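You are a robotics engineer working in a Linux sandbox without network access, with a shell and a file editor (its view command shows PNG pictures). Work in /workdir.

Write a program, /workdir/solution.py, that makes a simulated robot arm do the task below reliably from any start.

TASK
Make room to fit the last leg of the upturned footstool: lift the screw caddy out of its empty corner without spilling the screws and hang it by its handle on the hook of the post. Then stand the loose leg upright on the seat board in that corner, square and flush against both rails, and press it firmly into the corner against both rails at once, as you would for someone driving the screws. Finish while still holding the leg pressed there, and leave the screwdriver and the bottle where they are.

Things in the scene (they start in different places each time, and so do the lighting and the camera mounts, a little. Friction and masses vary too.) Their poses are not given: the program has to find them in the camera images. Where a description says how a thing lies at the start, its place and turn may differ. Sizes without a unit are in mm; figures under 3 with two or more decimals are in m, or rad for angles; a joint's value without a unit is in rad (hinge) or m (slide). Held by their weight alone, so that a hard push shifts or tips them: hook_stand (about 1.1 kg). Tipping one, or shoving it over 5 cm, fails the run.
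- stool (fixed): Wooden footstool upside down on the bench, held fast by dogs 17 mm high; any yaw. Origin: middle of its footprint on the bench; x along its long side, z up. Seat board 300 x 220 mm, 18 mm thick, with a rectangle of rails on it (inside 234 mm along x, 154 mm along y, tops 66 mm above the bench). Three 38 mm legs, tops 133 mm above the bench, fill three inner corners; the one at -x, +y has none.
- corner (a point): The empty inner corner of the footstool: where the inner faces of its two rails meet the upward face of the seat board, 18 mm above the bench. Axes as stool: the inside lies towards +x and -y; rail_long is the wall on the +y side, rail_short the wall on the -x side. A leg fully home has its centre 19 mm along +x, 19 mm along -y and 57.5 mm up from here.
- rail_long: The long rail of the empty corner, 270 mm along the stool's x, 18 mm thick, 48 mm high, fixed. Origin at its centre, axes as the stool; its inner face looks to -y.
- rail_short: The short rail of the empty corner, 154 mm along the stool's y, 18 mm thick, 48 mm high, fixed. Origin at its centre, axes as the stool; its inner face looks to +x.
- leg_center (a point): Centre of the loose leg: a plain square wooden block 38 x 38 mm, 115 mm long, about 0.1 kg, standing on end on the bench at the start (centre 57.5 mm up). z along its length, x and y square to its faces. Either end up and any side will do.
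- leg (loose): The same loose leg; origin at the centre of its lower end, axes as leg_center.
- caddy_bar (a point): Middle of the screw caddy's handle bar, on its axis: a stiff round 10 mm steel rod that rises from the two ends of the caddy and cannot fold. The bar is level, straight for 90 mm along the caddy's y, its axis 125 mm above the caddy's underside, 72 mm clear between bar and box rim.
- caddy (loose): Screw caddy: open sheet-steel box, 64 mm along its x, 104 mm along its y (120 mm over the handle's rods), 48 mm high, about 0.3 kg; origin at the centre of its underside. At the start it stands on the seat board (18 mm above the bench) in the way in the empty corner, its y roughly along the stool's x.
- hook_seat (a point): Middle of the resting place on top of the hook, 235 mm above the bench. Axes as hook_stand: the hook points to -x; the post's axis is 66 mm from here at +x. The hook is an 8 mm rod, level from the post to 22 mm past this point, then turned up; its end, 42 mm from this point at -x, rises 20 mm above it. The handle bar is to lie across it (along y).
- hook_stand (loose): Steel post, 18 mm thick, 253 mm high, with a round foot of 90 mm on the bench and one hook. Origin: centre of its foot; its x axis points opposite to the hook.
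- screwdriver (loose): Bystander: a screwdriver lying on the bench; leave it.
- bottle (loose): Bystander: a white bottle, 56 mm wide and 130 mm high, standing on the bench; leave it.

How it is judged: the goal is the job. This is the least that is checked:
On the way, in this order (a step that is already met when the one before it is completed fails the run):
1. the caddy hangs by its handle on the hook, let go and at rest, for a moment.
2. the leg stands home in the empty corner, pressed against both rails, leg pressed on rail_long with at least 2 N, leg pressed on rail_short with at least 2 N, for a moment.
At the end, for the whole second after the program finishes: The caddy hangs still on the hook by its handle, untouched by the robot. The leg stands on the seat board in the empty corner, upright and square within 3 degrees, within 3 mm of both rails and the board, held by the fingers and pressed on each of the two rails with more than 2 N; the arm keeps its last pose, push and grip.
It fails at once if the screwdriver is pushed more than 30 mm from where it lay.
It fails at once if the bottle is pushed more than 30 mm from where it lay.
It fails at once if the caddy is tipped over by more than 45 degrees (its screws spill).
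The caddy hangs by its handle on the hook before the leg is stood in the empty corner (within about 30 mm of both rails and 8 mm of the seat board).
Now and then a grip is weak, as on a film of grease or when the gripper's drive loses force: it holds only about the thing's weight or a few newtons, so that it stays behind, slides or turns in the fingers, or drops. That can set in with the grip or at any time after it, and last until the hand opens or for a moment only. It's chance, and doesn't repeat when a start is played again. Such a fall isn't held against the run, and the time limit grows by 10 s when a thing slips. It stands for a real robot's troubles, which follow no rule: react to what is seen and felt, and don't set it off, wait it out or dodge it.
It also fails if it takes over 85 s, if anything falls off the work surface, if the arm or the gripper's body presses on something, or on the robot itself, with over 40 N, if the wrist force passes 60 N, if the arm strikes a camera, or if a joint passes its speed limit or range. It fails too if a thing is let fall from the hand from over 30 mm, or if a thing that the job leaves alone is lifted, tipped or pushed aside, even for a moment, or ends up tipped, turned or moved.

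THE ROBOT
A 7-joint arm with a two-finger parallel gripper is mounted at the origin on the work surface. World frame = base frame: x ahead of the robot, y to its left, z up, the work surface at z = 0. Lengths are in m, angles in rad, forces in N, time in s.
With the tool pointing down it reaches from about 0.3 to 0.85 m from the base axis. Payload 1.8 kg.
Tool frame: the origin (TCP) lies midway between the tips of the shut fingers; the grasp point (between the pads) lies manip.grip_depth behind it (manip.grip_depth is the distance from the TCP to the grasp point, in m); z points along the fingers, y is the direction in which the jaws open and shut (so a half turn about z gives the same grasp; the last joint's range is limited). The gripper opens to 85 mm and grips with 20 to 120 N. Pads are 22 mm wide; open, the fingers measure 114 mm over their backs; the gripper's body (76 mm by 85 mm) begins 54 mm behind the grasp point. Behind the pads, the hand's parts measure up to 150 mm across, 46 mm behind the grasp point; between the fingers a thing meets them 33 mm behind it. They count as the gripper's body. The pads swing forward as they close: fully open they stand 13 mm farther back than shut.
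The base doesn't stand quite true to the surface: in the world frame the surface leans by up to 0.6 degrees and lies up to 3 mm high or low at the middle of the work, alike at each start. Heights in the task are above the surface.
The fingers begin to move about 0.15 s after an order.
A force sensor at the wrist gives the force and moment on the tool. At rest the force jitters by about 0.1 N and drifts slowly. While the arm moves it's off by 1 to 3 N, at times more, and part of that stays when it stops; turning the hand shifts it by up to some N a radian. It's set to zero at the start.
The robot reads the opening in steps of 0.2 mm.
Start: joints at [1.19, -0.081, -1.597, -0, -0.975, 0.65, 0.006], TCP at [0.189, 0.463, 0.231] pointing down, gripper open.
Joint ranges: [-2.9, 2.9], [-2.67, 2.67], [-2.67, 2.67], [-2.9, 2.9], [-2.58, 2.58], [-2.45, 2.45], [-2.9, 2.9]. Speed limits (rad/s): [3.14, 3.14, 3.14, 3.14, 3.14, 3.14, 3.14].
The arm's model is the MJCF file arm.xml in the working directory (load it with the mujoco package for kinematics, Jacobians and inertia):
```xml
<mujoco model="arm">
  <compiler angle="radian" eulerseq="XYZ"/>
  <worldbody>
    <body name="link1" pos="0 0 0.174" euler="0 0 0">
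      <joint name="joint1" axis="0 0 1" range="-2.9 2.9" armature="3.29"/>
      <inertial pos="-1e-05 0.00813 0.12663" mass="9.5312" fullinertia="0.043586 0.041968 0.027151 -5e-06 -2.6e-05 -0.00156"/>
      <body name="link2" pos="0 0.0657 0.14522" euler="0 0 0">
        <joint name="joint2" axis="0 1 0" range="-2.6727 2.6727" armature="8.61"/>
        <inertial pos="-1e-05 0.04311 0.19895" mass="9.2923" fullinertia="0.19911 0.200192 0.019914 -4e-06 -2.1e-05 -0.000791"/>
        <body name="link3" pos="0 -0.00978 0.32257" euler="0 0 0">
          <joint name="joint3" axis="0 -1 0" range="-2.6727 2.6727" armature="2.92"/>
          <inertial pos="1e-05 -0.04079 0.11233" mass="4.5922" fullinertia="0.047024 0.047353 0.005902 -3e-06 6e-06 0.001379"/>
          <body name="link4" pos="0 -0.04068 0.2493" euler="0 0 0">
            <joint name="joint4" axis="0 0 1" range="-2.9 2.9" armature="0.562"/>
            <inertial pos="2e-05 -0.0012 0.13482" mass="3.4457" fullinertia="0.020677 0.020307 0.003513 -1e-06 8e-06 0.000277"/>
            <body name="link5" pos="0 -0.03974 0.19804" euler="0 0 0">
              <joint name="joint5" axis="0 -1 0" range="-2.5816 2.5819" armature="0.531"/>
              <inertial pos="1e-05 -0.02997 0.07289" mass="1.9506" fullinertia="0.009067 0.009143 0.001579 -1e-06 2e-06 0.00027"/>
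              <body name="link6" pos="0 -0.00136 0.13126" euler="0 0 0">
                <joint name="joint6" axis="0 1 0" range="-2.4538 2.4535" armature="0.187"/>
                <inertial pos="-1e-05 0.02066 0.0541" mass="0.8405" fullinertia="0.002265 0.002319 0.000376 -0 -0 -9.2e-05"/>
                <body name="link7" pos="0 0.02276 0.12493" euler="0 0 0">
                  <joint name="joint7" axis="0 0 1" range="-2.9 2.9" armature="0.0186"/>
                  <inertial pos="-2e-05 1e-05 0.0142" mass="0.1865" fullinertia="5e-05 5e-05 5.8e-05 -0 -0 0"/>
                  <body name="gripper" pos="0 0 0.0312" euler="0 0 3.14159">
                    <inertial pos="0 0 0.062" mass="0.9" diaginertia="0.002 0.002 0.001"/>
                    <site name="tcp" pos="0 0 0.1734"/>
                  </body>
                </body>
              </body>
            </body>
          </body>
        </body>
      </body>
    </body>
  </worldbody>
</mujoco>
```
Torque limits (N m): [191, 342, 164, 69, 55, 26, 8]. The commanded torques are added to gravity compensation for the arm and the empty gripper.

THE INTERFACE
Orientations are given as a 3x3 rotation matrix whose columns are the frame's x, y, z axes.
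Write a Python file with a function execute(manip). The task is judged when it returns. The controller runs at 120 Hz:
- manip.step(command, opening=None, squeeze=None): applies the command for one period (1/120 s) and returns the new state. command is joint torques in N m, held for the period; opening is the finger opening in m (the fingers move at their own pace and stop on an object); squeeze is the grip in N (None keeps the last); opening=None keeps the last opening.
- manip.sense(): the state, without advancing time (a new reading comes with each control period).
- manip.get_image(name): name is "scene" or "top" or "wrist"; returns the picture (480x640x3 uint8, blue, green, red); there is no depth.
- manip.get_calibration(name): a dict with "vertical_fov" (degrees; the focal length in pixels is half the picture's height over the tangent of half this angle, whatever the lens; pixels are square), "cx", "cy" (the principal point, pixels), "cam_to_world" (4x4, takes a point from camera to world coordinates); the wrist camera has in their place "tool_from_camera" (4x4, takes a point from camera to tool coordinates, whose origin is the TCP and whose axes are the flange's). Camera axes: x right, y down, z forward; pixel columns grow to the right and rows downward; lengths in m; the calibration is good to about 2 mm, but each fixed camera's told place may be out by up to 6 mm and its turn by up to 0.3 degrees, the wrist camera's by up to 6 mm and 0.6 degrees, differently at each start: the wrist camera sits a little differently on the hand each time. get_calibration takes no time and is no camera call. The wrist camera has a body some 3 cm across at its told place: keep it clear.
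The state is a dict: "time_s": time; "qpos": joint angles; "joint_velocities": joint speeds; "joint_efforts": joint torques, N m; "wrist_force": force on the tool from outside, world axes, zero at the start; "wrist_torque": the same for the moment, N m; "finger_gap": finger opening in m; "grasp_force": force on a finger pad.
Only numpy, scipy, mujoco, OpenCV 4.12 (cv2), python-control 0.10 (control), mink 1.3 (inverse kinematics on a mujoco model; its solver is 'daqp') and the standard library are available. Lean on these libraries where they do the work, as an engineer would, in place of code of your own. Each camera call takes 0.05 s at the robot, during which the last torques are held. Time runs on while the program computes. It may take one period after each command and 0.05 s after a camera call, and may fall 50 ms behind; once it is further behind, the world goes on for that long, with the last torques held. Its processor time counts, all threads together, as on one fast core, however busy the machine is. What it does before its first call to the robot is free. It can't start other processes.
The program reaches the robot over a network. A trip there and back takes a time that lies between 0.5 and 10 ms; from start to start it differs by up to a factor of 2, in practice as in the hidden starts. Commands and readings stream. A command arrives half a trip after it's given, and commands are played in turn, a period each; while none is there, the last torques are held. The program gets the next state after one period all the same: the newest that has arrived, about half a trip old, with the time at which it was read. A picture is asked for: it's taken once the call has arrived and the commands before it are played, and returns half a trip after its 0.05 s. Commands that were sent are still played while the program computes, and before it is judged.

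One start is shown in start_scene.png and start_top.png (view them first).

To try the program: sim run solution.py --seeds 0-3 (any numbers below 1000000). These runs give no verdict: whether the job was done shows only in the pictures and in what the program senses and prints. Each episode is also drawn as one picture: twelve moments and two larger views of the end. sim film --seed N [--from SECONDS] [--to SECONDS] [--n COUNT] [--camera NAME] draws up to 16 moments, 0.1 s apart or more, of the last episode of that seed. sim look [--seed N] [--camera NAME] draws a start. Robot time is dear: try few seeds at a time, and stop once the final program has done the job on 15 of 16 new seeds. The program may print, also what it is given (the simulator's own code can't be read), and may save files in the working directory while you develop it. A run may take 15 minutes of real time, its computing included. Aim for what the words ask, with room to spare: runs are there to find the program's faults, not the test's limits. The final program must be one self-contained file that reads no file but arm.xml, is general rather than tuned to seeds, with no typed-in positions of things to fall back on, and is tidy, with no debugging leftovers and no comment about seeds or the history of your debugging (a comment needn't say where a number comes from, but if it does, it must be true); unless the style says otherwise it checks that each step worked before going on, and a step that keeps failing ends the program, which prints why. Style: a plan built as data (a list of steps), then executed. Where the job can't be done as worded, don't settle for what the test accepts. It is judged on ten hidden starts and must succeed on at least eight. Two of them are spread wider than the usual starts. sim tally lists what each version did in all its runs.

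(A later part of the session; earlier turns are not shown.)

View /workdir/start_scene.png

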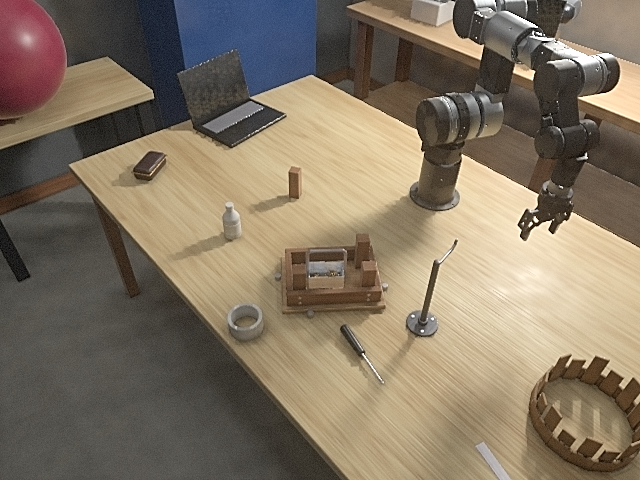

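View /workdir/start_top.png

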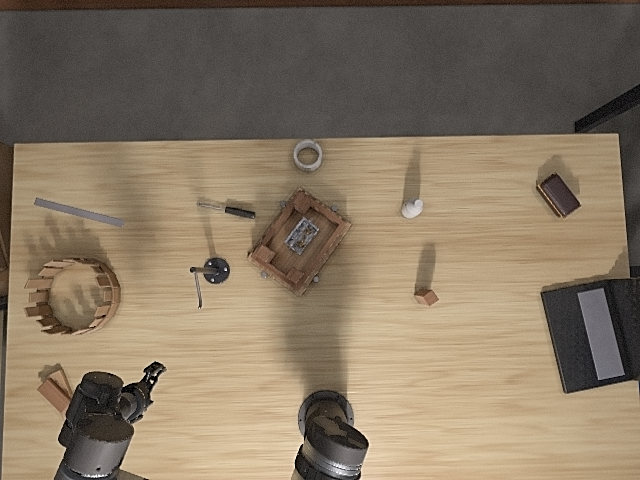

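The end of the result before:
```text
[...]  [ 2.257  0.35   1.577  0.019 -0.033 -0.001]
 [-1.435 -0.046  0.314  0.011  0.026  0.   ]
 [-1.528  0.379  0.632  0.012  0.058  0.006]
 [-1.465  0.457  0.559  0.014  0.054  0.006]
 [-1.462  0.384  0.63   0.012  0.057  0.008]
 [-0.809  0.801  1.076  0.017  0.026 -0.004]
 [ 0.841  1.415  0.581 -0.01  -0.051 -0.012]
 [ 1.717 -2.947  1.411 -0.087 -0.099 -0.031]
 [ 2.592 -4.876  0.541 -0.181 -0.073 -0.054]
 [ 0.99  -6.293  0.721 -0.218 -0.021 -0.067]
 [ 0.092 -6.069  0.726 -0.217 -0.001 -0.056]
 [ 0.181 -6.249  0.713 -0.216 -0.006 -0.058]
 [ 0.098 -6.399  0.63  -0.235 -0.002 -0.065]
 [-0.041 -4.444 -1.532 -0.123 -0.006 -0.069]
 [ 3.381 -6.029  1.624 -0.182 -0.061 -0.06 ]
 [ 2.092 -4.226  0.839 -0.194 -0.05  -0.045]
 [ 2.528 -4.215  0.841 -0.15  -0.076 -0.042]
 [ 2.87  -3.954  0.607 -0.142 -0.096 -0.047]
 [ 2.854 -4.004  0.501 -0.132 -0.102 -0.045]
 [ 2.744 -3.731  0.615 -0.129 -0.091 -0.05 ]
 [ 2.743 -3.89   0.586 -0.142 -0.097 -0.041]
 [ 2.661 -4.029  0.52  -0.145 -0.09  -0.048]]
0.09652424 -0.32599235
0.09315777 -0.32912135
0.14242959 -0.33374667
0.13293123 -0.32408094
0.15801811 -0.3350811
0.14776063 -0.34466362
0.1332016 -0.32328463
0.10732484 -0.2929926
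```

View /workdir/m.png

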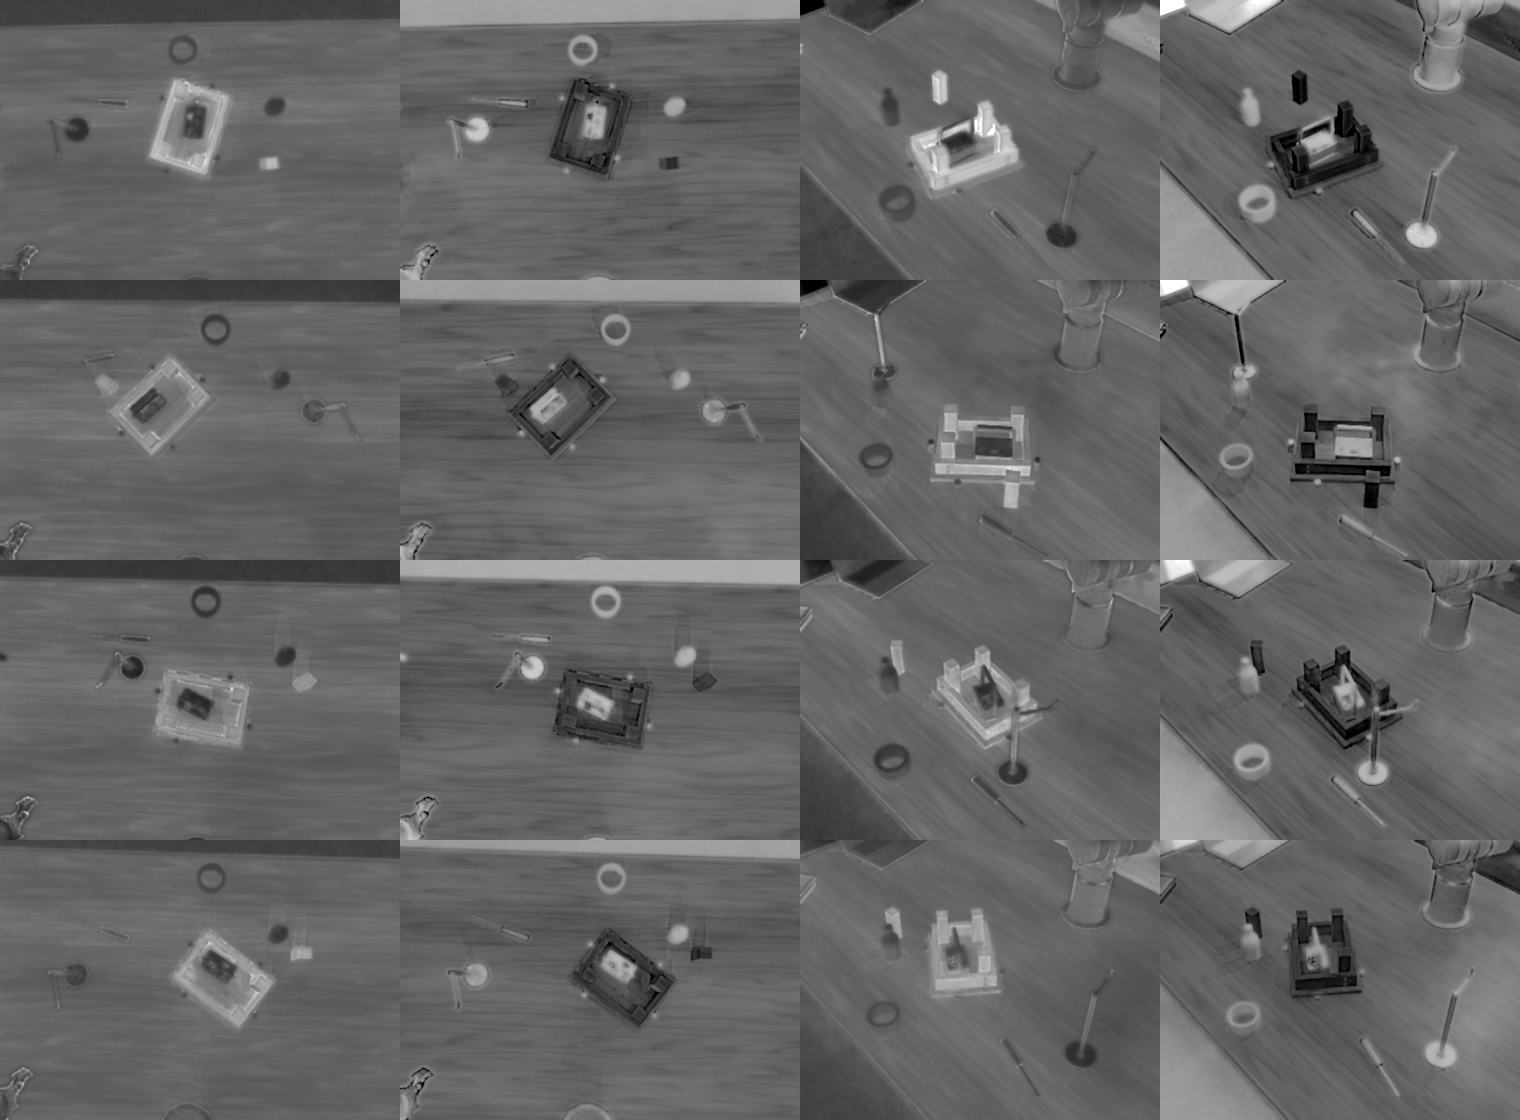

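```bash
cd /workdir; mkdir -p src; cat > src/a_head.py <<'E'
"""Hang the screw caddy on its hook, then press the loose leg into the stool's empty corner.

The fixed cameras find things roughly, by colour. The wrist camera then fits each thing's known
shape to the edges in its pictures, refining its own mount as it does. Contacts are made by feel.
PLAN, at the end of the file, lists the steps and where to go back to when one of them fails.
"""
from dataclasses import dataclass, field
from itertools import product
from typing import Callable

import cv2
import mink
import mujoco
import numpy as np
from scipy.interpolate import CubicSpline
from scipy.ndimage import gaussian_filter1d, uniform_filter1d
from scipy.spatial.distance import cdist
from scipy.spatial.transform import Rotation

DT = 1 / 120
UP = np.array([0.0, 0.0, 1.0])

# Sizes from the task description, in m.
LEG_SIDE, LEG_LENGTH = 0.038, 0.115
BOARD_TOP, RAIL_TOP, STOOL_TOP = 0.018, 0.066, 0.133
CORNER = np.array([-0.117, 0.077, BOARD_TOP])                       # stool frame
LEG_HOME = CORNER + [LEG_SIDE / 2, -LEG_SIDE / 2, LEG_LENGTH / 2]   # stool frame
BAR, BAR_RADIUS = np.array([0.0, 0.0, 0.125]), 0.005                # caddy frame
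HOOK_SEAT = np.array([-0.066, 0.0, 0.235])                          # stand frame


class StepFailed(Exception):
    """A step found that it has not done its job."""


def require(condition, reason):
    if not condition:
        raise StepFailed(reason)


# ---------------------------------------------------------------- geometry

def pose(position=(0, 0, 0), yaw=0.0, pitch=0.0, roll=0.0):
    frame = np.eye(4)
    frame[:3, :3] = Rotation.from_euler("ZYX", [yaw, pitch, roll]).as_matrix()
    frame[:3, 3] = position
    return frame


def hand_pose(position, yaw, pitch=0.0):
    """The tool pointing down, its x axis (the camera's side) towards yaw."""
    return pose(position, yaw, pitch, np.pi)


def apply(frame, points):
    return np.asarray(points) @ frame[:3, :3].T + frame[:3, 3]


def shifted(frame, offset):
    return pose(offset) @ frame


def nudged(frame, twist):
    """The frame moved by a shift and a rotation vector along its own axes."""
    change = np.eye(4)
    change[:3, :3] = Rotation.from_rotvec(twist[3:]).as_matrix()
    change[:3, 3] = twist[:3]
    return frame @ change


def twist_between(first, second):
    change = np.linalg.solve(first, second)
    return np.r_[change[:3, 3], Rotation.from_matrix(change[:3, :3]).as_rotvec()]


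def unit(vectors):
    return vectors / (np.linalg.norm(vectors, axis=-1, keepdims=True) + 1e-12)


def heading(vector):
    return np.arctan2(vector[1], vector[0])


def yaw_of(frame):
    return heading(frame[:, 0])


def tilt_of(frame):
    return np.arccos(np.clip(frame[2, 2], -1, 1))


def wrap(angle):
    return (angle + np.pi) % (2 * np.pi) - np.pi


def circle(radius, z, count=16):
    angles = np.arange(count) * 2 * np.pi / count
    return np.c_[radius * np.cos(angles), radius * np.sin(angles), np.full(count, z)]


def rectangle(half_x, half_y, z, count=6):
    corners = np.array([[1, 1, 1], [-1, 1, 1], [-1, -1, 1], [1, -1, 1]]) * [half_x, half_y, z]
    return np.linspace(corners, np.roll(corners, 1, 0), count, endpoint=False).reshape(-1, 3)


E
cat > src/b_vision.py <<'E'
# ---------------------------------------------------------------- shapes

@dataclass(eq=False)
class Body:
    """A known shape and its estimated pose."""
    boxes: list = field(default_factory=list)   # (low corner, high corner)
    rods: list = field(default_factory=list)    # (start, end, radius)
    rims: list = field(default_factory=list)    # (radius, height) of level circles on the z axis
    spacing: float = 0.004
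    pose: np.ndarray = None

    def __post_init__(self):
        edges, rods = [np.empty((0, 4, 3))], [np.empty((0, 7))]
        axes = np.eye(3)
        for box in np.array(self.boxes):
            centre, half = box.mean(0), (box[1] - box[0]) / 2
            for i, sign_j, sign_k in product(range(3), (-1, 1), (-1, 1)):
                faces = sign_j * axes[i - 1], sign_k * axes[i - 2]
                middle = centre + half * sum(faces)
                points = self._along(middle - half * axes[i], middle + half * axes[i])
                edges.append([[point, axes[i], *faces] for point in points])
        for start, end, radius in self.rods:
            direction = unit(np.subtract(end, start))
            rods.append([[*point, *direction, radius] for point in self._along(start, end)])
        self._edges, self._rods = np.concatenate(edges), np.concatenate(rods)

    def _along(self, start, end):
        count = max(2, round(np.linalg.norm(np.subtract(end, start)) / self.spacing))
        return np.linspace(start, end, count + 1)[1:-1]

    def skeleton(self):
        """World points along all edges and rods, for keeping clear of the body."""
        return apply(self.pose, np.r_[self._edges[::2, 0], self._rods[::2, :3]])

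    def outline(self, eye):
        """Points and tangents, in the body's frame, of the edges that face a world point."""
        eye = apply(np.linalg.inv(self.pose), eye)
        facing = np.einsum("nfi,ni->nf", self._edges[:, 2:], unit(eye - self._edges[:, 0]))
        edges = self._edges[facing.max(1, initial=-1) > 0.08]
        points, tangents = [edges[:, 0]], [edges[:, 1]]
        centres, directions, radii = np.split(self._rods, [3, 6], axis=1)
        across = np.cross(directions, unit(eye - centres))
        side_on = np.linalg.norm(across, axis=1) > 0.25
        for side in (-1, 1):
            points.append((centres + side * radii * unit(across))[side_on])
            tangents.append(directions[side_on])
        for radius, height in self.rims:
            points.append(circle(radius, height, round(2 * np.pi * radius / self.spacing)))
            tangents.append(unit(np.cross(UP, points[-1])))
        return np.concatenate(points), np.concatenate(tangents)

    def hides(self, points, eye):
        """Which of the world points lie behind this body, seen from eye."""
        inverse = np.linalg.inv(self.pose)
        points, eye = apply(inverse, points), apply(inverse, eye)
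        rays = unit(eye - points) + 1e-9
        hidden = np.zeros(len(points), bool)
        for box in np.array(self.boxes):
            cuts = (box[:, None] - points) / rays
            hidden |= cuts.max(0).min(1) > np.maximum(cuts.min(0).max(1), 0) + 0.0005
        if len(self._rods):
            centres, radii = self._rods[:, :3] - eye, self._rods[:, 6]
            depths = -rays @ centres.T
            near = (centres ** 2).sum(1) - depths ** 2 < (0.95 * radii) ** 2
            ahead = depths < np.linalg.norm(points - eye, axis=1)[:, None] - radii
            hidden |= (near & ahead).any(1)
        return hidden


def stool_shape():
    boxes = [((-0.150, -0.110, 0), (0.150, 0.110, BOARD_TOP))]
    boxes += [((-0.135, y, BOARD_TOP), (0.135, y + 0.018, RAIL_TOP)) for y in (-0.095, 0.077)]
    boxes += [((x, -0.077, BOARD_TOP), (x + 0.018, 0.077, RAIL_TOP)) for x in (-0.135, 0.117)]
    boxes += [((x, y, BOARD_TOP), (x + LEG_SIDE, y + LEG_SIDE, STOOL_TOP))
              for x, y in ((-0.117, -0.077), (0.079, -0.077), (0.079, 0.039))]
    return Body(boxes, spacing=0.007)


def leg_shape():
    half = np.array([LEG_SIDE, LEG_SIDE, LEG_LENGTH]) / 2
    return Body([(-half, half)], spacing=0.003)


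def caddy_shape():
    handle = [(0, y, z) for y, z in ((-0.055, 0.048), (-0.055, 0.115), (-0.045, 0.125),
                                     (0.045, 0.125), (0.055, 0.115), (0.055, 0.048))]
    return Body([((-0.032, -0.052, 0), (0.032, 0.052, 0.048))],
                [(a, b, BAR_RADIUS) for a, b in zip(handle, handle[1:])])


def stand_shape():
    return Body(rods=[((0, 0, 0.02), (0, 0, 0.253), 0.009),
                      ((-0.009, 0, 0.231), (-0.088, 0, 0.231), 0.004),
                      ((-0.088, 0, 0.231), (-0.108, 0, 0.251), 0.004)],
                rims=[(0.045, 0.008), (0.009, 0.253)])


def finger_shape(tool, gap):
    """Generous boxes around the fingers, which hide part of the wrist camera's view."""
    tip = -0.013 * (gap / 0.085) ** 2
    boxes = []
    for side in (-1, 1):
        for half_x, back, z_from, z_to in ((0.015, 0.020, -0.06, 0.003), (0.023, 0.08, -0.11, -0.037)):
            y_from, y_to = sorted((side * (gap / 2 - 0.002), side * (gap / 2 + back)))
            boxes.append(((-half_x, y_from, z_from), (half_x, y_to, z_to + tip)))
    return Body(boxes, spacing=1.0, pose=tool)


# ---------------------------------------------------------------- cameras

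class Camera:
    """Lens and mount of a camera; `certainty` is the information matrix of the mount."""

    def __init__(self, calibration, distortion=0.0):
        self.focal = 240 / np.tan(np.radians(calibration["vertical_fov"]) / 2)
        self.centre = np.array([calibration["cx"], calibration["cy"]])
        self.distortion = distortion
        self.mount = np.array(calibration.get("tool_from_camera", calibration.get("cam_to_world")))
        self.certainty = np.diag(np.r_[[0.004] * 3, [0.007] * 3, 0.05] ** -2.0)


class View:
    """One picture and the place it was taken from."""

    def __init__(self, image, camera, tool=None, gap=None):
        self.camera = camera
        self.carrier = np.eye(4) if tool is None else tool
        self.fingers = [] if tool is None else [finger_shape(tool, gap)]
        self.last_row = 470 if tool is None else 385
        blue, green, red = cv2.split(cv2.log(cv2.GaussianBlur(image.astype(np.float32), (0, 0), 0.7) + 5))
        self.colour = cv2.merge([green, 4 * (red - green), 2 * (blue - red)])
        self._grain = None

    @property
    def frame(self):
        return self.carrier @ self.camera.mount

    @property
    def eye(self):
        return self.frame[:3, 3]

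    def project(self, points):
        local = apply(np.linalg.inv(self.frame), points)
        flat = local[..., :2] / np.maximum(local[..., 2:], 0.01)
        radial = np.minimum((flat ** 2).sum(-1, keepdims=True), 1.5)
        return self.camera.centre + self.camera.focal * flat * (1 + self.camera.distortion * radial)

    def read(self, layer, points):
        return sample(layer, self.project(points))

    def grain(self):
        """Blurred edge directions as (cos 2a, sin 2a) of the normal, fading with weak contrast."""
        if self._grain is None:
            dx, dy = (cv2.Sobel(self.colour, cv2.CV_32F, *order, scale=1 / 8) for order in ((1, 0), (0, 1)))
            xx, yy, xy = (cv2.transform(a * b, np.ones((1, 3))) for a, b in ((dx, dx), (dy, dy), (dx, dy)))
            total = xx + yy + 0.06 ** 2
            self._grain = cv2.GaussianBlur(cv2.merge([(xx - yy) / total, 2 * xy / total]), (0, 0), 2.0)
        return self._grain

    def edges(self, body, others):
        """The body's visible edge points (body frame), their pixels and their normals there."""
        points, tangents = body.outline(self.eye)
        world = apply(body.pose, points)
        pixels = self.project(world)
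        along = unit(self.project(apply(body.pose, points + 0.001 * tangents)) - pixels)
        seen = ((pixels > 8) & (pixels < (632, self.last_row))).all(1)
        for other in {body, *others, *self.fingers}:
            seen[seen] = ~other.hides(world[seen], self.eye)
        return points[seen], pixels[seen], along[seen, ::-1] * [1, -1]


def sample(layer, pixels):
    """Bilinear readings of a picture at an (n, m, 2) array of pixels."""
    return cv2.remap(layer, pixels.astype(np.float32), None, cv2.INTER_LINEAR,
                     borderMode=cv2.BORDER_REPLICATE)


# ---------------------------------------------------------------- rough search by colour

class Survey:
    """Rough poses from the fixed cameras. A guess is a row (x, y, yaw)."""

    def __init__(self, top, scene):
        self.top, self.views = top, (top, scene)
        grid = np.mgrid[0.1:0.9:0.006, -0.7:0.7:0.006].reshape(2, -1).T
        reach = np.linalg.norm(grid, axis=1)
        self.spots = np.pad(grid[(reach > 0.25) & (reach < 0.88)], ((0, 0), (0, 1)))
        self.cues = {}
        for view in self.views:
            bench = np.median(view.read(view.colour, self.spots[::7, None]), axis=(0, 1))
            light, red, blue = cv2.split(view.colour - bench)
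            grey, dark = np.clip((blue - 0.1) / 0.3, 0, 1), np.clip((-light - 0.3) / 0.5, 0, 1)
            wood = np.clip((red - 0.2) / 0.3, 0, 1)
            self.cues[view] = {"wood": wood, "grey": grey, "white": grey * (1 - dark),
                               "steel": np.maximum(grey, dark * (1 - wood / 2)),
                               "any": np.maximum(grey, wood)}

    @staticmethod
    def placed(guesses, points):
        x, y, yaw = guesses.T[..., None]
        u, v, z = np.array(points, float).T
        cos, sin = np.cos(yaw), np.sin(yaw)
        return np.stack([x + cos * u - sin * v, y + sin * u + cos * v, z + 0 * x], axis=-1)

    @staticmethod
    def turned(spots, period, count):
        return np.array([(x, y, yaw) for x, y, _ in spots for yaw in np.arange(count) * period / count])

    def cover(self, view, cue, guesses, points):
        """How much of a set of points shows the cue, for each guess."""
        return view.read(self.cues[view][cue], self.placed(guesses, points)).mean(1)

    def stick(self, view, cue, guesses, start, end, flank):
        """How much more a line shows the cue than its two flanks do, for each guess."""
        axis = self.placed(guesses, np.linspace(start, end, 10))
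        side = flank * unit(np.cross(axis[:, -1:] - axis[:, :1], axis - view.eye))
        on, left, right = (view.read(self.cues[view][cue], axis + k * side).mean(1) for k in (0, -1, 1))
        return on - (left + right) / 2

    def showing(self, cue, height, outside=None):
        """The spots that show a cue from above, leaving out those within the stool at `outside`."""
        spots = self.spots[self.cover(self.top, cue, self.spots, [(0, 0, height)]) > 0.5]
        if outside is not None:
            spots = spots[(np.abs(apply(np.linalg.inv(outside), spots))[:, :2] > (0.16, 0.12)).any(1)]
        require(len(spots), f"nothing that looks like {cue} is in reach")
        return spots

    @staticmethod
    def best(guesses, scores, height=0.0):
        x, y, yaw = guesses[np.argmax(scores)]
        return pose((x, y, height), yaw), scores.max()

    def stool(self):
        spots = self.showing("any", 0.05)
        fill = self.cover(self.top, "wood", spots, np.r_[circle(0.085, 0.05), circle(0.11, 0.05, 24)])
        fill -= self.cover(self.top, "wood", spots, circle(0.17, 0.05, 24))
        guesses = self.turned(spots[np.argsort(-fill)[:50]], np.pi, 60)
        scores = sum(self.cover(view, "wood", guesses, rectangle(0.130, 0.090, 0.06))
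                     - self.cover(view, "wood", guesses, rectangle(0.160, 0.120, 0.01))
                     for view in self.views)
        return self.best(guesses, scores)

    def stand(self, stool):
        spots = self.showing("steel", 0.01, stool)
        scores = sum(self.cover(view, "grey", spots, circle(0.035, 0.008))
                     - self.cover(view, "grey", spots, circle(0.058, 0.004))
                     + self.stick(view, "steel", spots, (0, 0, 0.08), (0, 0, 0.245), 0.02)
                     for view in self.views)
        guesses = self.turned(spots[np.argsort(-scores)[:4]], 2 * np.pi, 120)
        hook = sum(weight * self.stick(view, "steel", guesses, (-0.03, 0, 0.231), (-0.1, 0, 0.235), 0.014)
                   for view, weight in zip(self.views, (1.0, 0.5)))
        hook -= self.over_post(guesses)
        return self.best(guesses, hook)[0], scores.max()

    def over_post(self, guesses):
        """The share of a guessed hook that, seen from above, would merely be the post or its foot."""
        hook = self.top.project(self.placed(guesses, np.linspace((-0.03, 0, 0.231), (-0.1, 0, 0.235), 6)))
        post = self.top.project(self.placed(guesses, np.linspace((0, 0, 0), (0, 0, 0.23), 12)))
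        return (np.linalg.norm(hook[:, :, None] - post[:, None], axis=-1).min(2) < 4).mean(1)

    def bottle(self, stool, stand):
        spots = self.showing("white", 0.08, stool)
        scores = sum(self.stick(view, "white", spots, (0, 0, 0.01), (0, 0, 0.12), 0.04) for view in self.views)
        return self.best(spots, scores * (np.linalg.norm(spots - stand[:3, 3], axis=1) > 0.06))

    def standing_leg(self, stool):
        spots = self.showing("wood", 0.08, stool)
        scores = sum(self.stick(view, "wood", spots, (0, 0, 0), (0, 0, LEG_LENGTH), 0.036)
                     + self.cover(view, "wood", spots, np.r_[circle(0.015, 0.003, 8), circle(0.015, 0.112, 8)])
                     for view in self.views)
        return self.best(spots, scores, LEG_LENGTH / 2)

    def caddy(self, near, radius, floor):
        spots = self.showing("grey", floor + 0.04)
        spots = spots[np.linalg.norm(spots[:, :2] - near[:2], axis=1) < radius]
        require(len(spots), "the caddy is not to be seen")
        guesses = self.turned(spots, np.pi, 30)
        inside = np.r_[rectangle(0.026, 0.046, floor + 0.045, 4), rectangle(0.012, 0.025, floor + 0.045, 2)]
        scores = (self.cover(self.top, "grey", guesses, inside)
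                  - self.cover(self.top, "grey", guesses, rectangle(0.041, 0.063, floor + 0.045, 4)))
        return self.best(guesses, scores, floor)


# ---------------------------------------------------------------- fitting shapes to edges

def search(body, views, others, twists, keep=1):
    """The poses, among the given changes to the body's, whose outline best follows the pictures."""
    rotations = Rotation.from_rotvec(twists[:, 3:]).as_matrix()
    scores = np.zeros(len(twists))
    for view in views:
        points, _, normals = view.edges(body, others)
        if len(points):
            pick = slice(None, None, 1 + len(points) // 120)
            moved = points[pick] @ rotations.transpose(0, 2, 1) + twists[:, None, :3]
            doubled = 2 * np.arctan2(normals[pick, 1], normals[pick, 0])
            grain = view.read(view.grain(), apply(body.pose, moved))
            scores += grain[..., 0] @ np.cos(doubled) / len(doubled) + grain[..., 1] @ np.sin(doubled) / len(doubled)
    return [(scores[i], nudged(body.pose, twists[i])) for i in np.argsort(-scores)[:keep]]


def level_shifts(span, step=0.003):
    steps = np.arange(-span, span + step / 2, step)
    return np.array([(x, y, 0, 0, 0, 0) for x, y in product(steps, steps)])


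def edge_offsets(view, pixels, normals, reach):
    """Distance along each normal to the picture's nearest strong edge, and that edge's weight."""
    steps = np.arange(-reach - 2, reach + 3)
    lines = pixels[:, None] + steps[:, None] * normals[:, None]
    along = (normals[:, ::-1] * [1, -1])[:, None]
    profile = sum(sample(view.colour, lines + k * along) for k in (-2, 0, 2)) / 3
    slope = np.linalg.norm(profile[:, 2:] - profile[:, :-2], axis=2) / 2
    before, here, after = slope[:, :-2], slope[:, 1:-1], slope[:, 2:]
    merit = np.sqrt(here) * ((here >= before) & (here > after)) * np.exp(-(steps[2:-2] / reach) ** 2)
    at = np.arange(len(pixels)), merit.argmax(1)
    fraction = 0.5 * (after[at] - before[at]) / np.maximum(2 * here[at] - before[at] - after[at], 1e-6)
    weight = np.clip((here[at] - 0.015) / 0.06, 0, 1) * (merit[at] > 0)
    return steps[2:-2][at[1]] + np.clip(fraction, -0.5, 0.5), weight


def fit(body, views, others, spread, calibrate=False, reaches=(8, 6, 4, 3, 3)):
    """Move the body's outline onto the edges in the views (robust Gauss-Newton).

    `spread` is how far its present pose may be out, along its own axes. With `calibrate` the
    camera's mount and distortion are refined too. Returns the share of the outline that was found.
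    """
    camera = views[0].camera
    body_prior, mount_prior, distortion_prior = body.pose, camera.mount, camera.distortion
    prior = np.zeros((13, 13))
    prior[:6, :6], prior[6:, 6:] = np.diag(np.array(spread) ** -2.0), camera.certainty
    free = slice(13 if calibrate else 6)
    for reach in reaches:
        normal = prior.copy()
        pull = -prior @ np.r_[twist_between(body_prior, body.pose), twist_between(mount_prior, camera.mount),
                              camera.distortion - distortion_prior]
        found = [np.zeros(10)]
        for view in views:
            points, pixels, normals = view.edges(body, others)
            if not len(points):
                continue
            offsets, weights = edge_offsets(view, pixels, normals, reach)
            found.append(weights * (np.abs(offsets) < 1.5))
            world = apply(body.pose, points)
            slopes = np.einsum("nij,nj->ni", view.project(world[:, None] + 1e-5 * np.eye(3)) - pixels[:, None],
                               normals) / 1e-5
            in_body, in_camera = slopes @ body.pose[:3, :3], slopes @ view.frame[:3, :3]
            local = apply(np.linalg.inv(view.frame), world)
            flat = local[:, :2] / local[:, 2:]
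            jacobian = np.c_[in_body, np.cross(points, in_body), -in_camera, -np.cross(local, in_camera),
                             camera.focal * (flat ** 2).sum(1) * (flat * normals).sum(1)]
            weights = weights / (1 + (offsets / (0.3 * reach)) ** 2) / EDGE_NOISE ** 2
            normal += jacobian.T @ (weights[:, None] * jacobian)
            pull += jacobian.T @ (weights * offsets)
        change = np.linalg.solve(normal[free, free], pull[free])
        body.pose = nudged(body.pose, change[:6])
        if calibrate:
            camera.mount = nudged(camera.mount, change[6:12])
            camera.distortion += change[12]
    if calibrate:
        camera.certainty = np.linalg.inv(np.linalg.inv(normal)[6:, 6:])
    return np.concatenate(found).mean()


EDGE_NOISE = 1.5
E
cat > dev.py <<'E'
import pickle,time,sys,glob
exec(open('src/a_head.py').read()+open('src/b_vision.py').read())
np.set_printoptions(precision=3,suppress=True,linewidth=200)
_m=mujoco.MjModel.from_xml_path('arm.xml');_d=mujoco.MjData(_m)
def fk(q):
    _d.qpos[:]=q;mujoco.mj_kinematics(_m,_d);T=np.eye(4);T[:3,:3]=_d.site_xmat[0].reshape(3,3);T[:3,3]=_d.site_xpos[0];return T
def draw(im,view,bodies,k=2):
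    im=cv2.resize(im,None,fx=k,fy=k,interpolation=cv2.INTER_CUBIC)
    for b,col in zip(bodies,[(0,255,0),(255,0,255),(0,255,255),(255,255,0),(0,0,255)]):
        for p in view.edges(b,bodies)[1]: cv2.circle(im,tuple(np.round((p+.5)*k-.5).astype(int).tolist()),1,col,-1)
    return im
def tile(I,n,f='m.png'):
    I=list(I)
    while len(I)%n:I.append(I[0]*0)
    cv2.imwrite(f,np.vstack([np.hstack(I[i:i+n]) for i in range(0,len(I),n)]))
def P(T): return np.r_[T[:3,3]*1e3,Rotation.from_matrix(T[:3,:3]).as_euler('ZYX',degrees=True)].round(2)
E
cat > t1.py <<'E'
from dev import *
out=[]
for s in range(12):
    c,im,st=pickle.load(open(f'data/p{s}.pkl','rb'));t=time.process_time()
    V=[View(im[n],Camera(c[n])) for n in('top','scene')];S=Survey(*V)
    B=[stool_shape(),caddy_shape(),stand_shape(),leg_shape(),Body(rods=[((0,0,0),(0,0,.13),.028)],rims=[(.028,.09)])]
    B[0].pose,a=S.stool();B[1].pose,b=S.caddy(B[0].pose[:3,3],.1,.018);B[2].pose,c_=S.stand(B[0].pose);B[3].pose,d=S.standing_leg(B[0].pose);B[4].pose,e=S.bottle(B[0].pose,B[2].pose)
    print(s,np.array([a,b,c_,d,e]),round(time.process_time()-t,2),*[P(b.pose)[[0,1,3]] for b in B])
    out.append(np.hstack([draw(im['top'],V[0],B,1.5)[225:525,225:765],draw(im['scene'],V[1],B,1.5)[225:525,300:720]]))
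tile(out,2)
E
python t1.py
```

View /workdir/m.png

```text
0 [1.297 0.923 2.405 3.718 1.735] 0.11 [586. -64.   6.] [628. -88. 102.] [ 520. -352. -123.] [568. 308.   0.] [ 682. -256.    0.]
1 [1.478 0.909 2.726 3.709 2.   ] 0.1 [580.  26. 162.] [592.   8.  84.] [586. 404.   6.] [ 448. -232.    0.] [ 640. -262.    0.]
2 [1.532 0.938 2.204 3.852 1.801] 0.08 [568.  38.  36.] [616.  32. 120.] [ 412. -274. -129.] [544. 272.   0.] [ 646. -256.    0.]
3 [1.34  0.924 2.549 3.274 1.853] 0.09 [586. -64.  30.] [592. -52.  90.] [ 574. -388.   15.] [598. 368.   0.] [ 682. -340.    0.]
4 [1.629 0.859 2.995 3.824 1.791] 0.09 [586. -70.  30.] [562. -70. 138.] [ 628.  248. -138.] [ 484. -394.    0.] [ 712. -262.    0.]
5 [1.324 0.842 2.444 3.564 1.932] 0.09 [556.  92. 102.] [556. 110.   6.] [ 592. -382.  -21.] [442. 392.   0.] [ 688. -280.    0.]
6 [0.983 0.865 2.326 3.062 1.662] 0.09 [592. 110. 135.] [574. 140.  42.] [ 574. -412.   27.] [652. 290.   0.] [ 664. -286.    0.]
7 [1.174 0.86  2.725 3.358 1.786] 0.08 [508.   2.  81.] [514.  20. 156.] [634. 236. -27.] [ 592. -328.    0.] [ 664. -268.    0.]
8 [1.289 0.887 2.642 3.252 1.464] 0.08 [556.  80. 105.] [556.  74. 102.] [ 502. -292.  -15.] [532. 344.   0.] [ 646. -304.    0.]
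9 [1.392 0.866 2.465 3.399 1.789] 0.08 [ 526. -112.  102.] [ 520. -160.   18.] [ 592. -406.  -30.] [502. 368.   0.] [ 688. -286.    0.]
10 [1.495 0.96  2.502 3.154 1.645] 0.09 [ 514. -100.   54.] [550. -88. 144.] [514. 398.  15.] [ 598. -352.    0.] [ 658. -286.    0.]
11 [1.485 0.908 3.028 3.843 1.811] 0.09 [532. -82.   9.] [544. -82. 150.] [496. 428.   3.] [ 430. -412.    0.] [ 646. -340.    0.]
```

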